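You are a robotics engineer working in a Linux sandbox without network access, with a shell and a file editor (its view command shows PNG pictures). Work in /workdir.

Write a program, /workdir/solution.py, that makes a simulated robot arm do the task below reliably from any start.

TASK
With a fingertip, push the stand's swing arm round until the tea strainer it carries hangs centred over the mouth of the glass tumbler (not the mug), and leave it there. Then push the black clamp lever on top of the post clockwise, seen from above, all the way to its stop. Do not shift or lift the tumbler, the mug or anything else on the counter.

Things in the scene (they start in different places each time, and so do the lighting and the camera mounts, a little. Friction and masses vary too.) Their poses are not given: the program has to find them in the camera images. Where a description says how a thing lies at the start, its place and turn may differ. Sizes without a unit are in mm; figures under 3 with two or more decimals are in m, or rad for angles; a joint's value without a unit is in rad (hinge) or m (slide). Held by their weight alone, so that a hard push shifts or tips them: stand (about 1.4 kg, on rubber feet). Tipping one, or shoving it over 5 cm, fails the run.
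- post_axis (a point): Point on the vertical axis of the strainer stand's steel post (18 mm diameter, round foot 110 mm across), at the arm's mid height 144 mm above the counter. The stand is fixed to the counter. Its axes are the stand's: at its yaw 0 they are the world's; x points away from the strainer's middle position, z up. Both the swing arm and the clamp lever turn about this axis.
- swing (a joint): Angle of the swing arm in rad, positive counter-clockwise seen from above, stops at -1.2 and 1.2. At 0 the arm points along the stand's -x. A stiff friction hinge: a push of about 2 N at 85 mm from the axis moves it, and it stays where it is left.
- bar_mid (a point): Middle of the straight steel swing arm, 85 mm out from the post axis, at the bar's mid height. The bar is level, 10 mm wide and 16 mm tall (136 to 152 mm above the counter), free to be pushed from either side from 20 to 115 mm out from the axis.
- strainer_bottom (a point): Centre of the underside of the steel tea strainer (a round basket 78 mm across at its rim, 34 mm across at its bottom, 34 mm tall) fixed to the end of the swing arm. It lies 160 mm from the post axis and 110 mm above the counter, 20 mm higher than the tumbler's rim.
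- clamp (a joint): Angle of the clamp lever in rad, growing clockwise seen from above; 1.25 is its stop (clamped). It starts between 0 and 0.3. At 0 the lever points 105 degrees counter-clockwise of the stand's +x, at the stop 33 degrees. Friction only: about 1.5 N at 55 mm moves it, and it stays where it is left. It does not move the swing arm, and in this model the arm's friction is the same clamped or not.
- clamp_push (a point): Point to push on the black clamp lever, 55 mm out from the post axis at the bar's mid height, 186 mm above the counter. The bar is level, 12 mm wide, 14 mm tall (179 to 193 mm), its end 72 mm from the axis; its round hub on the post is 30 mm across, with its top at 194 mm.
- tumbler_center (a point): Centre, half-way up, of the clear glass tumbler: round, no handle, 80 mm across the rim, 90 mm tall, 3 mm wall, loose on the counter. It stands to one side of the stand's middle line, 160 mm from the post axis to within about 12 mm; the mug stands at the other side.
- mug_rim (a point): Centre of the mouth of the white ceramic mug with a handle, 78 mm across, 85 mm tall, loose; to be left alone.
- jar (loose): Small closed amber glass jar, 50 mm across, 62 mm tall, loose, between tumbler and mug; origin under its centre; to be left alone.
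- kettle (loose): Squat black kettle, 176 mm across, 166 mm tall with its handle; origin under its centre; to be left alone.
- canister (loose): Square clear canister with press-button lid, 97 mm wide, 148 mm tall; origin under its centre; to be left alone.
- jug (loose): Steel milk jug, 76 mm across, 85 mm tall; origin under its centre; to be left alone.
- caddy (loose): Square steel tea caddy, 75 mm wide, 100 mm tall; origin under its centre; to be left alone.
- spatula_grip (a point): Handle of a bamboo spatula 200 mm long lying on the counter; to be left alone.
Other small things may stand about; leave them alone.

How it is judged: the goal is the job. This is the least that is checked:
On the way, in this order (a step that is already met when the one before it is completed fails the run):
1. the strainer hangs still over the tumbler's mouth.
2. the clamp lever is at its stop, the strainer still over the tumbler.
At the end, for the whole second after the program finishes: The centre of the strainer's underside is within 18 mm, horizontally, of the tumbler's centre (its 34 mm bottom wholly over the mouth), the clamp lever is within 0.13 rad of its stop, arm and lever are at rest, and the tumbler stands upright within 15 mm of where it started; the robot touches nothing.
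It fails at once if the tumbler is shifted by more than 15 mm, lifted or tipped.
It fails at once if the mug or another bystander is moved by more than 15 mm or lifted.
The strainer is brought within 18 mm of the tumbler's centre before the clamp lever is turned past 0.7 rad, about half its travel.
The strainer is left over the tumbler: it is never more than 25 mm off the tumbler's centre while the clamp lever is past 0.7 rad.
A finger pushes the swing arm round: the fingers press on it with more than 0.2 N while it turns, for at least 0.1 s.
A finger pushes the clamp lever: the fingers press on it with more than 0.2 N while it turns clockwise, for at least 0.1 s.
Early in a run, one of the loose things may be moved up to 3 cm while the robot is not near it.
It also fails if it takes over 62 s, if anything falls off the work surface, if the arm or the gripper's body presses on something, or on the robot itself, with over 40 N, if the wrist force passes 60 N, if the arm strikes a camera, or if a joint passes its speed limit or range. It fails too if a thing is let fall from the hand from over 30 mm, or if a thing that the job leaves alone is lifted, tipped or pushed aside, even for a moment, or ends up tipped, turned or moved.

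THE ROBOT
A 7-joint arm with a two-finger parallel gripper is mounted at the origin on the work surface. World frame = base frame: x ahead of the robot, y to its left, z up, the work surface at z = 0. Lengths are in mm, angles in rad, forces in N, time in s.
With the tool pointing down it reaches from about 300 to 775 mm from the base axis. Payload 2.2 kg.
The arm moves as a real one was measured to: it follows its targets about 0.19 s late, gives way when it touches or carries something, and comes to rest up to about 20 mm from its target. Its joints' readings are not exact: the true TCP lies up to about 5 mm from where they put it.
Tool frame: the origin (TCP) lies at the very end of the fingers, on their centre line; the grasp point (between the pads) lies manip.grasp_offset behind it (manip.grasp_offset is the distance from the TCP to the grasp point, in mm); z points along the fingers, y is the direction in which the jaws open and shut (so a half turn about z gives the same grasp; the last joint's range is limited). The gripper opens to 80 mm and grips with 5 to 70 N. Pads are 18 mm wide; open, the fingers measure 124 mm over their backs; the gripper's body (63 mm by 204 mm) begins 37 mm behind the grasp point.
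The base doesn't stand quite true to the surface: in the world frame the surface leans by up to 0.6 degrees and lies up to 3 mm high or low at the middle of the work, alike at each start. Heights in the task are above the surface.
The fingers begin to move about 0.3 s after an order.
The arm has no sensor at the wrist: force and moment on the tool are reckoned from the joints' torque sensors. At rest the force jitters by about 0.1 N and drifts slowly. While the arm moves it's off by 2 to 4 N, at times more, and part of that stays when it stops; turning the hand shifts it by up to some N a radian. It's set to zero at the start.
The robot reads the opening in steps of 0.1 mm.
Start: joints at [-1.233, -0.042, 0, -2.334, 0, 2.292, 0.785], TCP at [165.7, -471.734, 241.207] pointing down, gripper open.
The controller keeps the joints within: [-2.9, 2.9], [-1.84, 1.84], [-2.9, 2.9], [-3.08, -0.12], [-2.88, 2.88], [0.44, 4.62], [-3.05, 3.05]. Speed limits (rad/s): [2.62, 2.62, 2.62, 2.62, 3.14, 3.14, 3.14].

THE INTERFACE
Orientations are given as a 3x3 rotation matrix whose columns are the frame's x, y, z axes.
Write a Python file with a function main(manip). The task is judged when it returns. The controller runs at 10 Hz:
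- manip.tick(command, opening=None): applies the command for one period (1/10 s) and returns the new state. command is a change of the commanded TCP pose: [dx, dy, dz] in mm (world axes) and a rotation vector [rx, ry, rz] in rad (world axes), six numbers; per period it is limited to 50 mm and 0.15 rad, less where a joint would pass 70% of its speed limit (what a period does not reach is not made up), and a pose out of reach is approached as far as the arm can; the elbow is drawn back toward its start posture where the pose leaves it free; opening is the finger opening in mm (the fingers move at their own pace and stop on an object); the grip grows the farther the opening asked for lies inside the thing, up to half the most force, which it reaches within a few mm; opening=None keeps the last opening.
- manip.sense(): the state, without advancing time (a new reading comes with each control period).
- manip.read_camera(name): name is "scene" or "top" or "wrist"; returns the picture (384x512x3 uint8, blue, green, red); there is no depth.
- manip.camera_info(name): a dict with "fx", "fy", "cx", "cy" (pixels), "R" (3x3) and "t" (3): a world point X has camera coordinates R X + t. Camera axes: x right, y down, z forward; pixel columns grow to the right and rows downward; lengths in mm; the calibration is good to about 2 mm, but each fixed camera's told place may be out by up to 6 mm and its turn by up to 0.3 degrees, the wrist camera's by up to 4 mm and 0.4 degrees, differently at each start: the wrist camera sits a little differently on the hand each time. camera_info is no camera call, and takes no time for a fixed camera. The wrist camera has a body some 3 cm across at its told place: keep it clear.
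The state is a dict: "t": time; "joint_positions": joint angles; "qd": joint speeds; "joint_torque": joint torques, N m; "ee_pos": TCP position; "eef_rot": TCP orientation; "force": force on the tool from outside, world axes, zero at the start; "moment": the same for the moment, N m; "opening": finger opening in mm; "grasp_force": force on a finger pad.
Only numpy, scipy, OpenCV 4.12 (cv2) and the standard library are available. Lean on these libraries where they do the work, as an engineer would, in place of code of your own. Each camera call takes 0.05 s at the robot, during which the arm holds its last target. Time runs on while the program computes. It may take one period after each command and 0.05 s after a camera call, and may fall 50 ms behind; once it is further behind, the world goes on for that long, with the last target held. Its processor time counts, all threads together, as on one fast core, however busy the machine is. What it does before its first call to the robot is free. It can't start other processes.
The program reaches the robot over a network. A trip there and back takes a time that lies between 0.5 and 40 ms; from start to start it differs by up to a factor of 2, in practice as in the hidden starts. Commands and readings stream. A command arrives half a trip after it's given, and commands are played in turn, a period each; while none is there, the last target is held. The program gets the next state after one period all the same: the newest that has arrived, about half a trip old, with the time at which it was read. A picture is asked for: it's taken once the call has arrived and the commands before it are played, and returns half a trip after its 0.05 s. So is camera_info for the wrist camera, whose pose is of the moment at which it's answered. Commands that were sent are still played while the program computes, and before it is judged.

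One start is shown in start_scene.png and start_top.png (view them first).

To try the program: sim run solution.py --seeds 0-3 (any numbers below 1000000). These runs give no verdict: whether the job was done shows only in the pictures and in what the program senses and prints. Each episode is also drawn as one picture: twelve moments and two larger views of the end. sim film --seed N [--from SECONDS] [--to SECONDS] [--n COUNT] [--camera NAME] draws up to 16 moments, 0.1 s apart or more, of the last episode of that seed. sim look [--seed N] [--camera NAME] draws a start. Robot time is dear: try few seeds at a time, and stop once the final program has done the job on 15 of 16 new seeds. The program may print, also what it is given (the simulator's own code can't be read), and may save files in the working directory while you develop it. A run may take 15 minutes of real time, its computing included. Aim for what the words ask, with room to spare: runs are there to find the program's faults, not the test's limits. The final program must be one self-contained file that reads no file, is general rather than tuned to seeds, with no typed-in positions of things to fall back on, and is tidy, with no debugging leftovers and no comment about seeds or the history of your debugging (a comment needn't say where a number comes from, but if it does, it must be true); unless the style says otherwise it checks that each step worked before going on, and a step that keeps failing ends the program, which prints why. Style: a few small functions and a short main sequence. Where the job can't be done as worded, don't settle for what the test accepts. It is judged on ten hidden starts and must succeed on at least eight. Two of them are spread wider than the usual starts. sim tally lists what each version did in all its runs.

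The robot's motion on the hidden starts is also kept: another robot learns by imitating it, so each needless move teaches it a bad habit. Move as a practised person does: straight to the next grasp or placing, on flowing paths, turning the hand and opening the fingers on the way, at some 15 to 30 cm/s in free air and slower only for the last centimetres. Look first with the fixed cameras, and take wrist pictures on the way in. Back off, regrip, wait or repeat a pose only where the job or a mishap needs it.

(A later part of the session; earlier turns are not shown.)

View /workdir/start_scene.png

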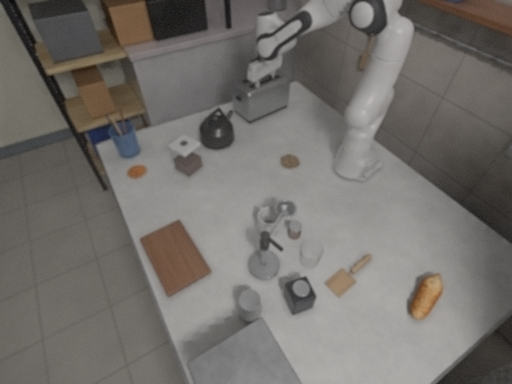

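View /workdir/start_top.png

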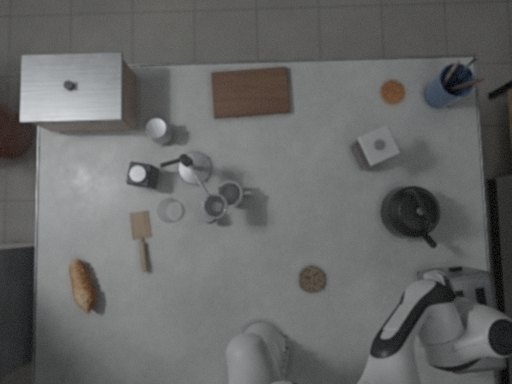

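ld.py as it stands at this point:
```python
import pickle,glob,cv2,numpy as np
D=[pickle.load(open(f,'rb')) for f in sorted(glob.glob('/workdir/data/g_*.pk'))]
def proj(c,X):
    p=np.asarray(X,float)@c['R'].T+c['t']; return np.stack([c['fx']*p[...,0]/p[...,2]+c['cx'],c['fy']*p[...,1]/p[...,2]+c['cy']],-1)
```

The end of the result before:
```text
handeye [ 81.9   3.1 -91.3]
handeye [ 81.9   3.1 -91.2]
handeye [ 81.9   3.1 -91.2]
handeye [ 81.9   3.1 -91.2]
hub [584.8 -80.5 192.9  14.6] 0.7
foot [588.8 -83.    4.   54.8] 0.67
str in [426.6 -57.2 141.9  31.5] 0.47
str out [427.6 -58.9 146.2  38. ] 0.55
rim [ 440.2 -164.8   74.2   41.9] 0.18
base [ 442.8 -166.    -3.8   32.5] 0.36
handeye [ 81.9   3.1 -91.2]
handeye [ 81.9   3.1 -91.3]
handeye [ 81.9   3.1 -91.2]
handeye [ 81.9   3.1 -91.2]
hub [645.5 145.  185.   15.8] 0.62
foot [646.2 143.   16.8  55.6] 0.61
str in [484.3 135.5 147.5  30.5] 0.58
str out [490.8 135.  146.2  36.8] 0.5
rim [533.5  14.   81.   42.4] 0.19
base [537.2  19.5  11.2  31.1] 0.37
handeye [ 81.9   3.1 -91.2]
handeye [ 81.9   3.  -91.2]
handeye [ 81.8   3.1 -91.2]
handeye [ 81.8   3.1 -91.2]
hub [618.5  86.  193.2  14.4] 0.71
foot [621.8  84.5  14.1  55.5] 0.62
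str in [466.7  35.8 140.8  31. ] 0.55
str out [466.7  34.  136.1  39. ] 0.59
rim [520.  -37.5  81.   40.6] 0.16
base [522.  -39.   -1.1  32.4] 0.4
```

```bash
cd /workdir; cat > vis.py <<'E'
"""Swing the tea strainer over the glass tumbler, then push the clamp lever to its stop.

Lengths are in mm; angles are in rad, counter-clockwise from the world's +x.
"""
from dataclasses import dataclass

import cv2
import numpy as np
from scipy.interpolate import BPoly
from scipy.spatial.transform import Rotation

cv2.setNumThreads(1)

# Outlines as (radius, height) and level bars as (from, to, width, thickness, mid height).
HUB, FOOT = (15, 194), (55, 10)
BASKET_INSIDE, BASKET_OUTSIDE = (31, 144), (39, 144)
GLASS_RIM, GLASS_BASE = (39.5, 90), (32.5, 2)
ARM, LEVER = (25, 115, 10, 16, 144), (20, 68, 12, 14, 186)
REACH = 160  # post axis to strainer centre


class Failure(Exception):
    """A step did not work."""


@dataclass
class Scene:
    post: np.ndarray  # x, y and the height of the counter
    arm: float
    lever: float
    glass: np.ndarray = None  # relative to the post


def unit(angle):
    angle = np.asarray(angle, float)
    return np.stack([np.cos(angle), np.sin(angle), np.zeros_like(angle)], -1)


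def bearing(v):
    return np.arctan2(v[..., 1], v[..., 0]) % (2 * np.pi)


def grid(*axes):
    return np.stack(np.meshgrid(*axes, indexing="ij"), -1).reshape(-1, len(axes))


# ---------------------------------------------------------------- seeing

class View:
    """A calibrated picture that scores guessed outlines by the contrast across them."""

    SPOKES = unit(np.linspace(0, 2 * np.pi, 40, endpoint=False))

    def __init__(self, picture, info):
        gray = cv2.cvtColor(picture.astype(np.float32), cv2.COLOR_BGR2GRAY)
        self.image = cv2.GaussianBlur(np.log(gray + 8), (0, 0), 0.9)
        lens = np.array([[info["fx"], 0, info["cx"]], [0, info["fy"], info["cy"]], [0, 0, 1]])
        self.matrix = lens @ np.column_stack([info["R"], info["t"]])
        self.eye = -info["R"].T @ info["t"]
        self.focal = info["fx"]

    def shade(self, points):
        """Log brightness at world points (guesses x points x 3); NaN outside the picture."""
        pixels = cv2.perspectiveTransform(points.astype(np.float32), self.matrix)
        return cv2.remap(self.image, pixels, None, cv2.INTER_LINEAR, borderValue=np.nan)

    def contrast(self, points, normals, slack, scale=0.12):
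        """From -1 to 1 for each point: how much brighter it is on the side the normal shows."""
        gap = max(slack, 1.3 * (self.eye[2] - points[0, 0, 2]) / self.focal) * normals
        return np.nan_to_num(np.tanh((self.shade(points + gap) - self.shade(points - gap)) / scale))

    def circle(self, centres, outline):
        return centres[:, None] + self.SPOKES * outline[0] + [0, 0, outline[1]]

    def ring(self, centres, outline, slack):
        return self.contrast(self.circle(centres, outline), self.SPOKES, slack)

    def bar(self, roots, angles, shape, slack):
        """Contrast across both sides of a level bar's silhouette."""
        near, far, width, thickness, height = shape
        along, across = unit(angles)[:, None], unit(angles + np.pi / 2)[:, None]
        middle = roots[:, None] + along * np.linspace(near, far, 16)[:, None] + [0, 0, height]
        ray = middle - self.eye
        slant = (ray * across).sum(-1, keepdims=True) / ray[..., 2:]
        half = (width + thickness * abs(slant)) / 2
        return np.hstack([self.contrast(middle + s * half * across, s * across, slack) for s in (1, -1)])


def best(score, guesses, *args):
    scores = score(guesses, *args)
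    return guesses[scores.argmax()], scores.max()


def refine(score, guess, steps, rounds=4):
    """Climb score(guesses, slack) on ever finer grids; the first steps are some 2 mm."""
    around = grid(*[np.arange(-2, 3) * step if step else [0] for step in steps])
    for k in range(rounds):
        guess, value = best(score, guess + around / 2 ** k, 2 / 2 ** k)
    return guess, value


def post_score(view):
    return lambda posts, slack: (view.ring(posts, HUB, slack).mean(1)
                                 + abs(view.ring(posts, FOOT, slack)).mean(1))


def fit_bar(view, post, angles, shape):
    """Direction of the lever, or of the swing arm with its strainer, and the fit's score."""
    def score(guesses, slack):
        angle, sideways = guesses.T
        roots = post + unit(angle + np.pi / 2) * sideways[:, None]
        sides = view.bar(roots, angle, shape, slack)
        if shape is LEVER:
            return sides.mean(1)
        basket = roots + REACH * unit(angle)
        return (abs(sides).mean(1) + view.ring(basket, BASKET_INSIDE, slack).mean(1) / 2
                + abs(view.ring(basket, BASKET_OUTSIDE, slack)).mean(1) / 2)

    guess, _ = best(score, grid(angles, [0]), 2)
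    guess, value = refine(score, guess, (0.015, 0.7))
    return guess[0], value


def glass_score(view):
    """The glass wall is a faint dark band between the rim's and the base's outlines."""
    def score(centres, slack):
        total = 0
        for outline, other in ((GLASS_RIM, GLASS_BASE), (GLASS_BASE, GLASS_RIM)):
            points = view.circle(centres, outline)
            ray = points - view.eye
            crossing = points + ray * (other[1] - outline[1]) / ray[..., 2:] - centres[:, None]
            outside = np.clip((np.hypot(crossing[..., 0], crossing[..., 1]) - other[0]) / 3, -1, 1)
            edge = view.contrast(points, view.SPOKES, slack, 0.15)
            faint = np.tanh(edge * 5) * (1 - edge ** 2)
            total = total + (faint * outside).mean(1) / 2
        return total
    return score


def find_stand(view):
    """Try every small dark spot in the top picture as the hub of the clamp lever."""
    dark = cv2.blur(view.image, (31, 31)) - cv2.blur(view.image, (7, 7))
    rows, columns = np.nonzero((dark == cv2.dilate(dark, np.ones((7, 7)))) & (dark > 0.2))
    rays = np.linalg.solve(view.matrix[:, :3], [columns, rows, np.ones_like(rows)]).T
    spots = view.eye + rays * (HUB[1] - view.eye[2]) / rays[:, 2:]
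    spots = spots[(spots[:, 0] > 350) & (np.hypot(*spots.T[:2]) < 850)] * [1, 1, 0]
    found = []
    for spot in spots:
        post, hub = refine(post_score(view), spot, (3, 3, 0), 3)
        lever, black = fit_bar(view, post, np.arange(0.4, 3.0, 0.05), LEVER)
        if black > 0.5:
            arm, steel = fit_bar(view, post, np.pi + np.arange(-1.6, 1.6, 0.025), ARM)
            found.append((hub + black + steel, Scene(post, arm, lever)))
    DBG('stand', len(spots), sorted(np.round([f[0] for f in found], 2))[::-1][:3])
    value, scene = max(found, key=lambda pair: pair[0], default=(0, None))
    if value < 1.9:
        raise Failure("the top camera does not show the stand")
    return scene


def update_stand(view, scene, spread):
    """Fit the post, swing arm and lever near where they are believed to be."""
    offsets = np.arange(-spread, spread + 1, 3)
    post, _ = best(post_score(view), scene.post + grid(offsets, offsets, [0]), 3)
    scene.post, value = refine(post_score(view), post, (1.5, 1.5, 3))
    near = np.arange(-0.3, 0.3, 0.02)
    scene.arm, steel = fit_bar(view, scene.post, scene.arm + near, ARM)
    lever, black = fit_bar(view, scene.post, scene.lever + near, LEVER)
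    if black > 0.7:
        scene.lever = lever
    DBG('update', scene.post, round(value,2), 'arm', round(scene.arm,3), round(steel,2), 'lever', round(lever,3), round(black,2))


def find_glass(view, scene):
    """Search the strainer's path, or all round the tumbler's last place once it has one."""
    if scene.glass is None:
        radius, angle = grid(np.arange(136, 185, 4), scene.arm + np.arange(-1.7, 1.7, 0.025)).T
        guesses = unit(angle) * radius[:, None]
    else:
        guesses = scene.glass + grid(np.arange(-36, 37, 3), np.arange(-36, 37, 3), [0])
    guess, _ = best(glass_score(view), scene.post + guesses, 2.5)
    centre, value = refine(glass_score(view), guess, (1.5, 1.5, 0), 3)
    s=glass_score(view)(scene.post + guesses, 2.5); far=np.linalg.norm(scene.post + guesses-centre,axis=1)>15
    DBG('glass', round(np.linalg.norm(centre-scene.post),1), round(bearing(centre-scene.post),3), round(value,2), 'coarse', round(s.max(),2), 'rival', round(s[far].max(),2))
    if value > 0.25:
        scene.glass = centre - scene.post
E
cat > t1.py <<'E'
import time,pickle,glob,numpy as np
np.set_printoptions(precision=1,suppress=True,linewidth=150,legacy='1.25')
DBG=print
exec(open('vis.py').read())
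from ld import D
for i,d in enumerate(D):
    t=time.process_time();v=View(d['top'][0],d['top_i']);s=find_stand(v);t=time.process_time()-t;find_glass(v,s);print(i,s,round(t,3))
for f in sorted(glob.glob('data/e_*')):
    p,L,I=pickle.load(open(f,'rb'));s=Scene(np.r_[p,0.],np.pi,1.6)
    for i in I:
        t=time.process_time();v=View(i[0],i[1]);update_stand(v,s,36 if i is I[0] else 9);find_glass(v,s);print(time.process_time()-t)
E
OMP_NUM_THREADS=1 python3 t1.py
```

```text
stand 30 [4.09, 3.27, 3.18]
glass 151.1 4.02 0.48 coarse 0.47 rival 0.34
0 Scene(post=array([623.8, 142.4,   0. ]), arm=3.1528426535897873, lever=1.7062499999999998, glass=array([ -96.5, -116.3,    0. ])) 0.13
stand 21 [4.0, 3.05, 3.01]
glass 156.5 4.337 0.32 coarse 0.31 rival 0.29
1 Scene(post=array([630.5, -27.7,   0. ]), arm=3.5384676535897857, lever=2.3875, glass=array([ -57.4, -145.6,    0. ])) 0.072
stand 38 [4.53, 3.28, 2.95]
glass 156.0 4.01 0.5 coarse 0.5 rival 0.37
2 Scene(post=array([622.9,  84.8,   0. ]), arm=3.4097176535897864, lever=1.9299999999999997, glass=array([-100.8, -119. ,    0. ])) 0.122
stand 34 [4.07, 3.36, 3.32]
glass 153.5 3.187 0.51 coarse 0.48 rival 0.29
3 Scene(post=array([ 603. , -102.3,    0. ]), arm=1.8922176535897917, lever=1.1925, glass=array([-153.3,   -6.9,    0. ])) 0.108
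stand 35 [4.02, 3.35, 2.95]
glass 160.8 3.642 0.38 coarse 0.37 rival 0.3
4 Scene(post=array([578.3, -85.8,   0. ]), arm=2.9728426535897876, lever=1.3818749999999997, glass=array([-141.1,  -77.2,    0. ])) 0.098
stand 46 [4.32, 3.4, 3.34]
glass 149.3 4.276 0.49 coarse 0.45 rival 0.31
5 Scene(post=array([580. ,  22.9,   0. ]), arm=3.7034676535897852, lever=1.9062499999999996, glass=array([ -63.2, -135.3,    0. ])) 0.165
stand 28 [4.12, 3.02, 2.99]
glass 161.3 2.301 0.55 coarse 0.54 rival 0.29
6 Scene(post=array([618.6, -55.4,   0. ]), arm=2.9022176535897883, lever=1.5262499999999994, glass=array([-107.6,  120.2,    0. ])) 0.105
stand 41 [4.17, 3.73, 3.64]
glass 166.0 2.002 0.57 coarse 0.55 rival 0.33
7 Scene(post=array([ 560.9, -196.9,    0. ]), arm=2.892842653589788, lever=1.3837499999999994, glass=array([-69.4, 150.7,   0. ])) 0.15
stand 27 [4.05, 3.17, 2.89]
glass 154.9 2.749 0.47 coarse 0.45 rival 0.32
8 Scene(post=array([576.3, 101.7,   0. ]), arm=3.5384676535897857, lever=1.9337499999999994, glass=array([-143.1,   59.3,    0. ])) 0.092
stand 30 [4.15, 3.27, 3.06]
glass 164.2 2.456 0.66 coarse 0.66 rival 0.34
9 Scene(post=array([649.3,  27.4,   0. ]), arm=3.432842653589786, lever=1.7056249999999997, glass=array([-127.1,  104. ,    0. ])) 0.118
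stand 41 [3.94, 3.18, 3.16]
glass 144.0 3.93 0.47 coarse 0.45 rival 0.37
10 Scene(post=array([620.1, 124.7,   0. ]), arm=3.537217653589786, lever=1.7837499999999995, glass=array([-101.5, -102.1,    0. ])) 0.157
stand 28 [4.0, 3.23, 3.13]
glass 150.4 3.577 0.45 coarse 0.43 rival 0.31
11 Scene(post=array([647.8, -74.7,   0. ]), arm=3.089092653589788, lever=1.6393749999999996, glass=array([-136.4,  -63.5,    0. ])) 0.1
stand 32 [4.16, 3.3, 3.25]
glass 154.3 2.071 0.47 coarse 0.45 rival 0.28
12 Scene(post=array([ 680.9, -156. ,    0. ]), arm=2.5009676535897896, lever=1.4375, glass=array([-74. , 135.4,   0. ])) 0.111
stand 37 [4.09, 2.91, 2.88]
glass 159.5 2.699 0.5 coarse 0.5 rival 0.3
13 Scene(post=array([603.6,  79.9,   0. ]), arm=3.4678426535897864, lever=2.09125, glass=array([-144.2,   68.3,    0. ])) 0.117
stand 32 [3.97, 3.11, 2.96]
glass 150.6 2.142 0.5 coarse 0.49 rival 0.29
14 Scene(post=array([595.9, -47.3,   0. ]), arm=2.6884676535897887, lever=1.30625, glass=array([-81.5, 126.7,   0. ])) 0.119
stand 44 [4.09, 3.33, 3.23]
glass 148.6 3.065 0.49 coarse 0.46 rival 0.32
15 Scene(post=array([656.5,  43.1,   0. ]), arm=3.9572176535897845, lever=2.1062499999999997, glass=array([-148.1,   11.4,    0. ])) 0.17
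stand 38 [4.05, 3.44, 3.26]
glass 147.8 4.118 0.51 coarse 0.5 rival 0.26
16 Scene(post=array([626.7,  64.1,   0. ]), arm=3.2065926535897873, lever=1.8562499999999997, glass=array([ -82.8, -122.4,    0. ])) 0.157
stand 23 [4.06, 2.8, 2.58]
glass 162.9 2.365 0.52 coarse 0.48 rival 0.23
17 Scene(post=array([ 565.9, -101.2,    0. ]), arm=3.1428426535897875, lever=1.7274999999999996, glass=array([-116.2,  114.2,    0. ])) 0.075
stand 36 [4.25, 3.47, 3.29]
glass 157.0 1.965 0.44 coarse 0.43 rival 0.26
18 Scene(post=array([659.9,  79.4,   0. ]), arm=2.812217653589789, lever=1.1062499999999997, glass=array([-60.3, 145. ,   0. ])) 0.131
stand 28 [4.33, 3.2, 3.1]
glass 164.8 1.961 0.62 coarse 0.61 rival 0.26
19 Scene(post=array([624.8, -33. ,   0. ]), arm=2.660342653589789, lever=1.2149999999999996, glass=array([-62.7, 152.5,   0. ])) 0.092
stand 31 [4.13, 2.92, 2.73]
glass 153.5 2.09 0.57 coarse 0.55 rival 0.36
20 Scene(post=array([ 569.8, -159.4,    0. ]), arm=2.42784265358979, lever=1.3206249999999997, glass=array([-76.1, 133.3,   0. ])) 0.086
stand 24 [4.33, 3.24, 3.24]
glass 166.1 2.335 0.56 coarse 0.55 rival 0.29
21 Scene(post=array([674.2,  15.7,   0. ]), arm=2.9090926535897883, lever=1.5337499999999997, glass=array([-115. ,  119.9,    0. ])) 0.081
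stand 34 [4.21, 3.17, 3.01]
glass 167.9 2.768 0.58 coarse 0.58 rival 0.3
22 Scene(post=array([666.4,  71.1,   0. ]), arm=3.290967653589787, lever=2.1299999999999994, glass=array([-156.3,   61.3,    0. ])) 0.114
stand 26 [3.97, 3.19, 2.97]
glass 157.0 3.341 0.34 coarse 0.33 rival 0.29
23 Scene(post=array([604.2, -83.9,   0. ]), arm=2.8447176535897887, lever=1.2206249999999998, glass=array([-153.9,  -31.1,    0. ])) 0.091
update [588.9 -82.9 -11.2] 1.59 arm 2.941 1.1 lever 1.393 0.95
glass 169.1 3.655 0.54 coarse 0.41 rival 0.28
0.048254877999999835
update [588.2 -80.8  -9. ] 1.49 arm 3.003 1.17 lever 1.394 0.79
glass 169.3 3.662 0.48 coarse 0.43 rival 0.31
0.019346543999999355
update [588.9 -79.7  -8.2] 1.24 arm 2.981 1.04 lever 1.368 0.5
glass 170.3 3.658 0.46 coarse 0.4 rival 0.32
0.020078830999999298
update [584.4 -82.5  -3.8] 1.37 arm 2.776 0.72 lever 1.377 0.47
glass 159.9 3.923 0.23 coarse 0.35 rival 0.22
0.020159194000000547
update [639.8 142.7   4.9] 1.36 arm 3.195 1.31 lever 1.844 0.49
glass 161.9 4.02 0.65 coarse 0.54 rival 0.28
0.04287502300000057
update [640.9 144.4   1.1] 1.36 arm 3.193 1.29 lever 1.864 0.51
glass 165.2 4.014 0.58 coarse 0.52 rival 0.13
0.019571764000000158
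update [639.8 144.9   1.5] 1.1 arm 3.206 1.12 lever 1.914 0.51
glass 165.0 4.015 0.51 coarse 0.46 rival 0.15
0.019652632999999753
update [642.  139.5  -3.8] 1.35 arm 3.184 1.02 lever 1.869 0.37
glass 180.0 3.847 0.18 coarse 0.24 rival 0.14
0.01967837699999997
update [623.2  84.2 -11.2] 1.46 arm 3.437 1.28 lever 1.934 0.95
glass 167.9 4.489 0.28 coarse 0.36 rival 0.33
0.04782982299999983
update [622.3  86.2 -11.6] 1.42 arm 3.478 1.28 lever 1.935 0.89
glass 167.1 4.49 0.26 coarse 0.34 rival 0.27
0.020720218000000123
update [620.2  87.8  -9. ] 1.38 arm 3.43 1.1 lever 1.936 0.45
glass 161.8 4.44 0.26 coarse 0.32 rival 0.29
0.01963637500000015
update [614.6  79.9 -10.5] 1.09 arm 3.48 1.0 lever 1.924 0.51
glass 163.7 4.65 0.2 coarse 0.27 rival 0.26
0.0193624950000002
```

```bash
cd /workdir; cat > ov.py <<'E'
def overlay(im,v,s,k=2):
    o=cv2.resize(np.clip(im*1.4,0,255).astype(np.uint8),None,fx=k,fy=k,interpolation=cv2.INTER_CUBIC)
    def dots(P,c):
        for u in cv2.perspectiveTransform(P.reshape(1,-1,3).astype(np.float32),v.matrix)[0]:
            if abs(u).max()<2000:cv2.circle(o,tuple(np.round((u+.5)*k-.5).astype(int)),1,c,-1)
    p=s.post[None]
    for q in (HUB,FOOT):dots(v.circle(p,q),(0,255,0))
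    for q in (BASKET_INSIDE,BASKET_OUTSIDE):dots(v.circle(p+160*unit(s.arm),q),(0,255,255))
    if s.glass is not None:
        for q in (GLASS_RIM,GLASS_BASE):dots(v.circle(p+s.glass,q),(0,0,255))
    for a,b in ((s.arm,ARM),(s.lever,LEVER)):
        for sg in (-1,1):dots(p+unit(a)*np.linspace(b[0],b[1],12)[:,None]+[0,0,b[4]]+unit(a+np.pi/2)*sg*b[2]/2,(255,255,0))
    return o
E
cat > t2.py <<'E'
import time,pickle,glob,numpy as np
DBG=lambda *a:0
exec(open('vis.py').read());exec(open('ov.py').read())
T=[]
for f in sorted(glob.glob('data/e_*')):
    p,L,I=pickle.load(open(f,'rb'));s=Scene(np.r_[p,0.],np.pi,1.6);r=[]
    for i in (I[0],I[3]):
        v=View(i[0],i[1]);update_stand(v,s,36 if i is I[0] else 9);find_glass(v,s);r.append(overlay(i[0],v,s)[:660,100:])
    T.append(np.hstack(r))
cv2.imwrite('z.png',np.vstack(T))
E
python3 t2.py
```

View /workdir/z.png

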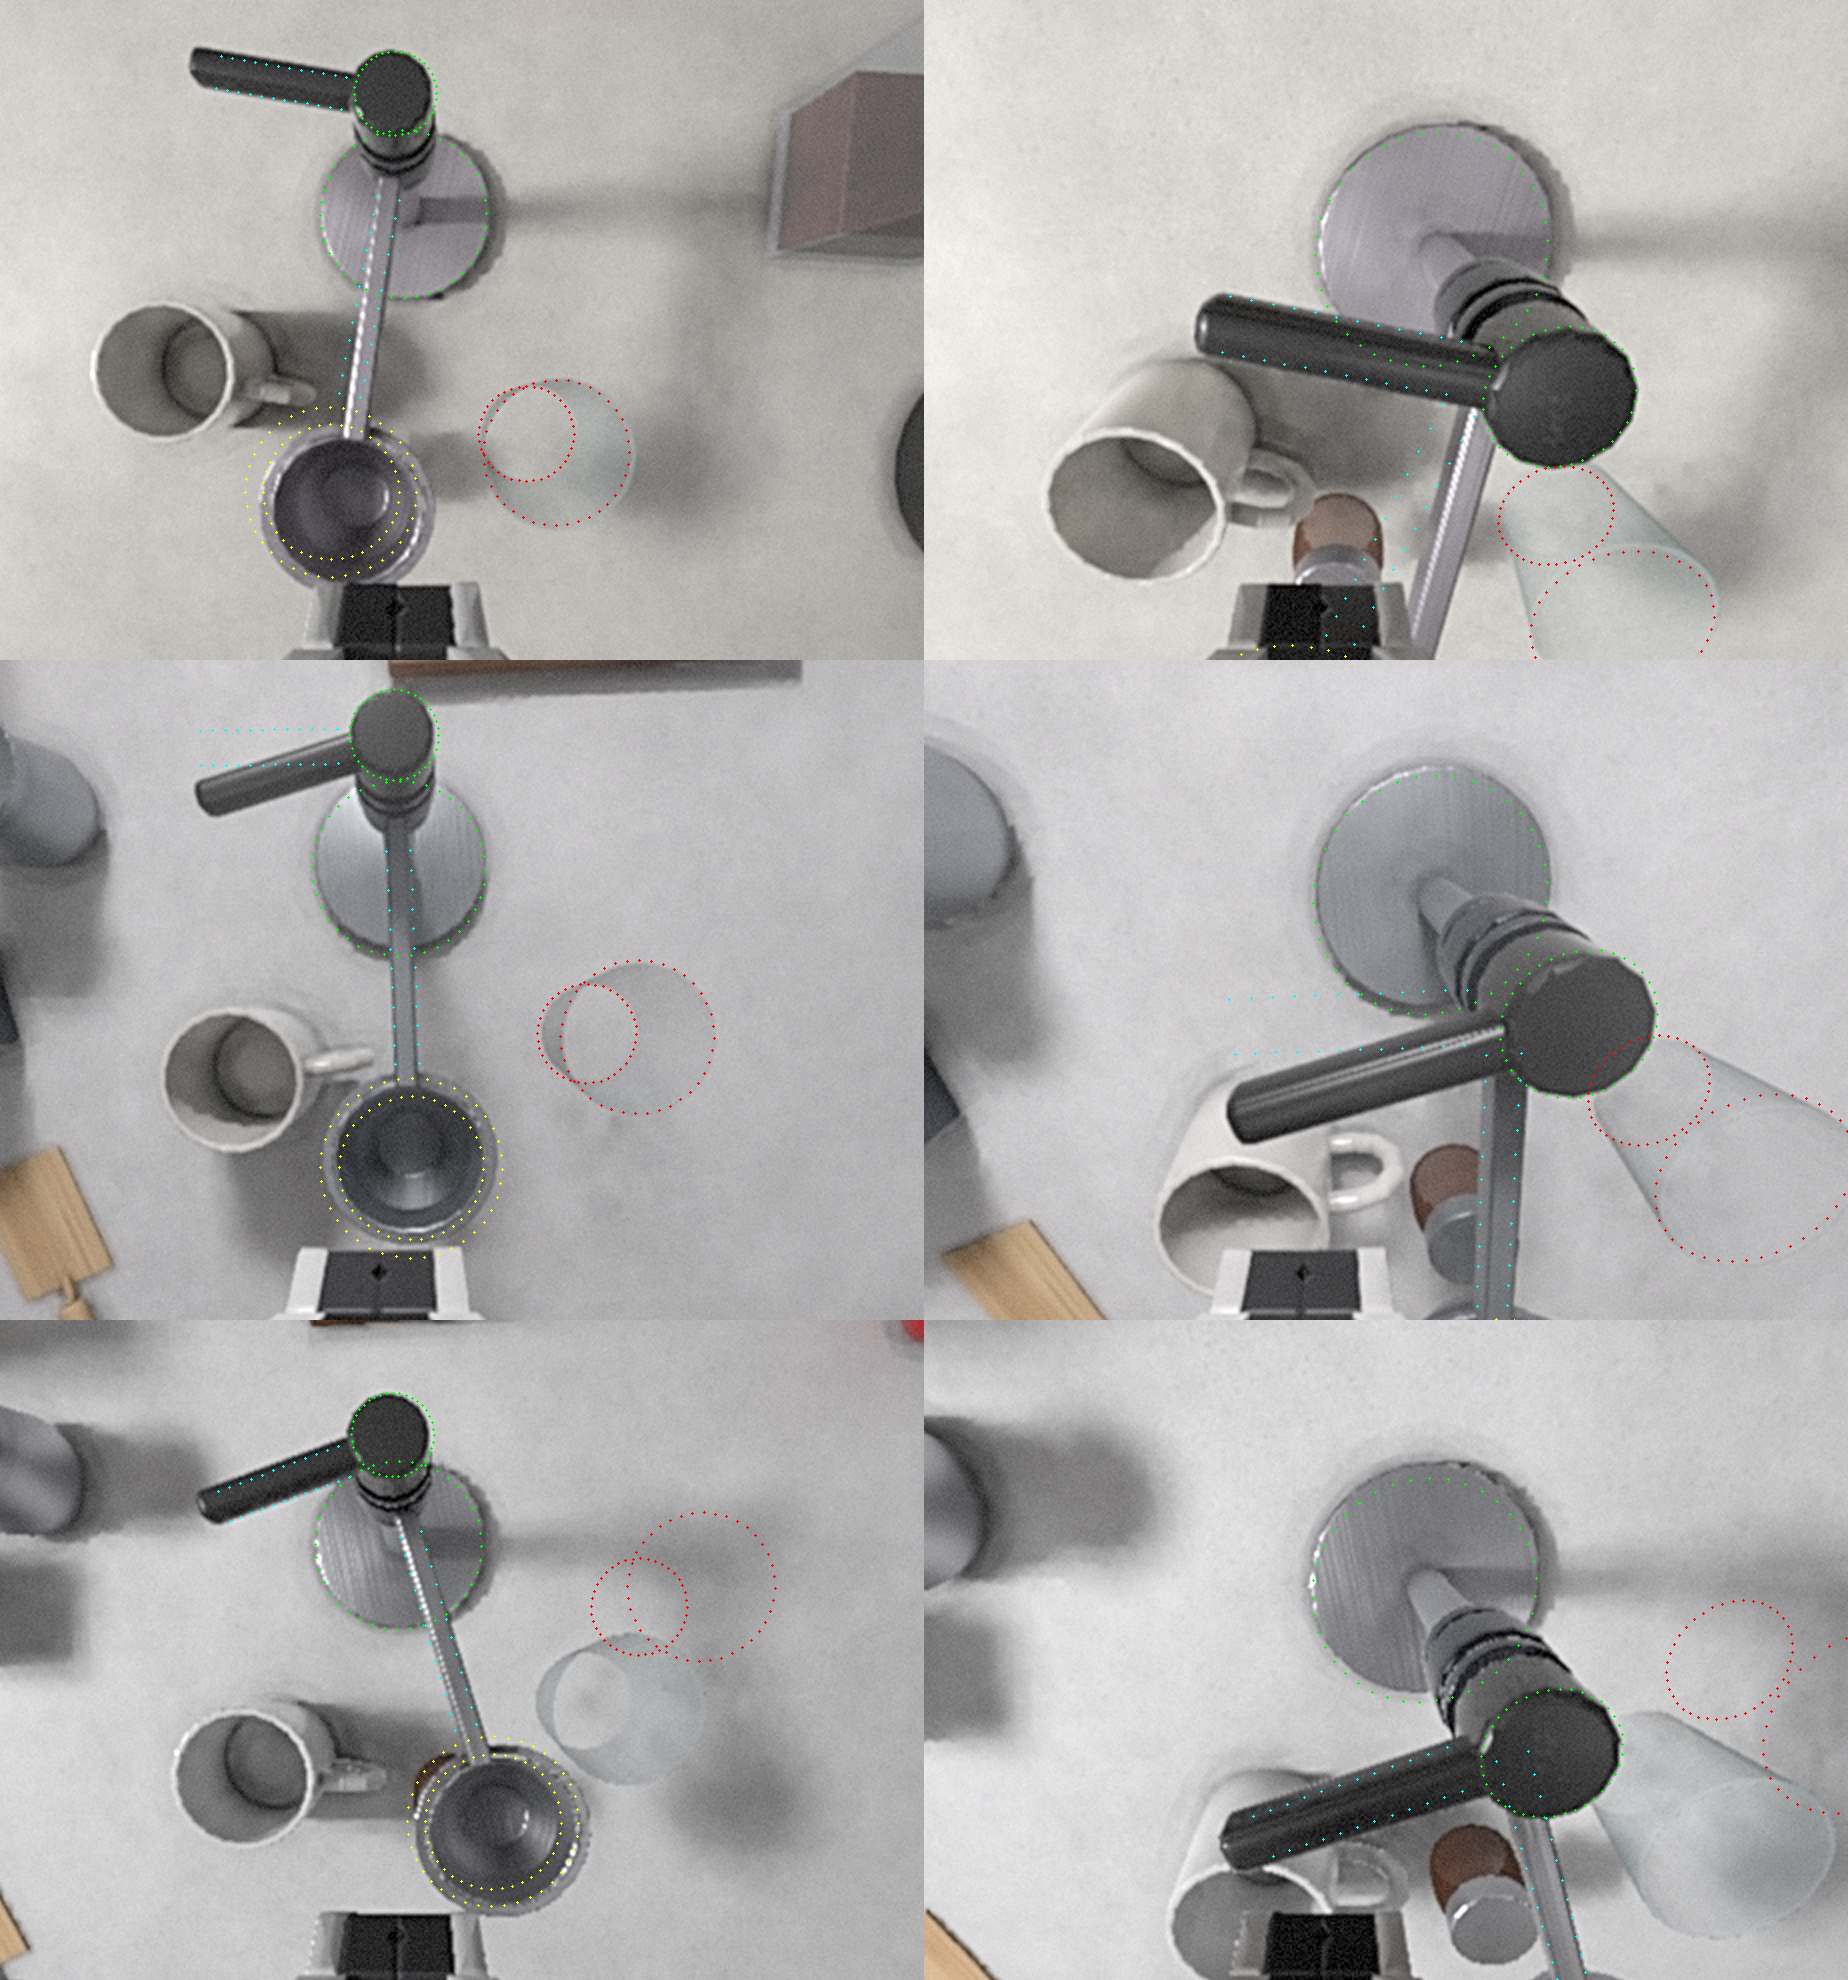

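```bash
cd /workdir; cat > ex2.py <<'E'
import sys,pickle,time
DBG=lambda *a:0
exec(open('/workdir/vis.py').read())
Ro=Rotation
def main(m):
    im,ci=m.read_camera('top'),m.camera_info('top');sc=find_stand(View(im,ci))
    s=m.sense();pos=s['ee_pos'].copy();R=s['eef_rot'].copy();I=[]
    def go(P,R1,n):
        nonlocal pos,R
        d=np.array(P)-pos;r=Ro.from_matrix(R1@R.T).as_rotvec()
        u=np.linspace(0,1,n+1);w=np.diff(u*u*(3-2*u))
        for k in w:
            pos=pos+d*k;s=m.tick(np.r_[d*k,r*k],0)
        R=R1
    def shot(): I.append((m.sense(),m.read_camera('wrist'),m.camera_info('wrist'),m.sense()))
    go(sc.post+unit(sc.arm)*125+[0,0,290],Ro.from_euler('yz',[-.35,sc.arm-np.pi]).as_matrix()@np.diag([1,-1,-1.]),26);shot()
    for _ in range(6):m.tick(np.zeros(6),0)
    shot()
    pickle.dump((im,ci,I),open('/workdir/data/h_%d.pk'%(time.time()*1000),'wb'))
E
sim run ex2.py --seeds 30-41 | grep -v -e peaks -e drawn; python3 -c "
import pickle,glob,cv2,numpy as np
H=[pickle.load(open(f,'rb')) for f in sorted(glob.glob('data/h_*'))]
T=[h[2][0][1] for h in H]
cv2.imwrite('z.png',np.vstack([np.hstack(T[4*j:4*j+4]) for j in range(3)]))
C=[]
for t in T:
  l=np.log(cv2.GaussianBlur(t.astype(np.float32),(0,0),1.2)+8);c=(l[...,1]+l[...,0])/2-l[...,2];C.append(np.clip(128+(c-np.median(c))*2000,0,255).astype(np.uint8))
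cv2.imwrite('z2.png',np.vstack([np.hstack(C[4*j:4*j+4]) for j in range(3)]))
"
```

View /workdir/z.png

View /workdir/z2.png

```text
seed 30: ran (4.82 s, 0.07 s of it while the program computed)
seed 31: ran (4.82 s, 0.08 s of it while the program computed)
seed 32: ran (4.83 s, 0.05 s of it while the program computed)
seed 33: ran (4.81 s, 0.07 s of it while the program computed)
seed 34: ran (4.78 s, 0.05 s of it while the program computed)
seed 35: ran (4.8 s, 0.07 s of it while the program computed)
seed 36: ran (4.82 s, 0.07 s of it while the program computed)
seed 37: ran (4.79 s, 0.07 s of it while the program computed)
seed 38: ran (4.83 s, 0.07 s of it while the program computed)
seed 39: ran (4.83 s, 0.06 s of it while the program computed)
seed 40: ran (4.82 s, 0.07 s of it while the program computed)
seed 41: ran (4.83 s, 0.05 s of it while the program computed)
12 run
```

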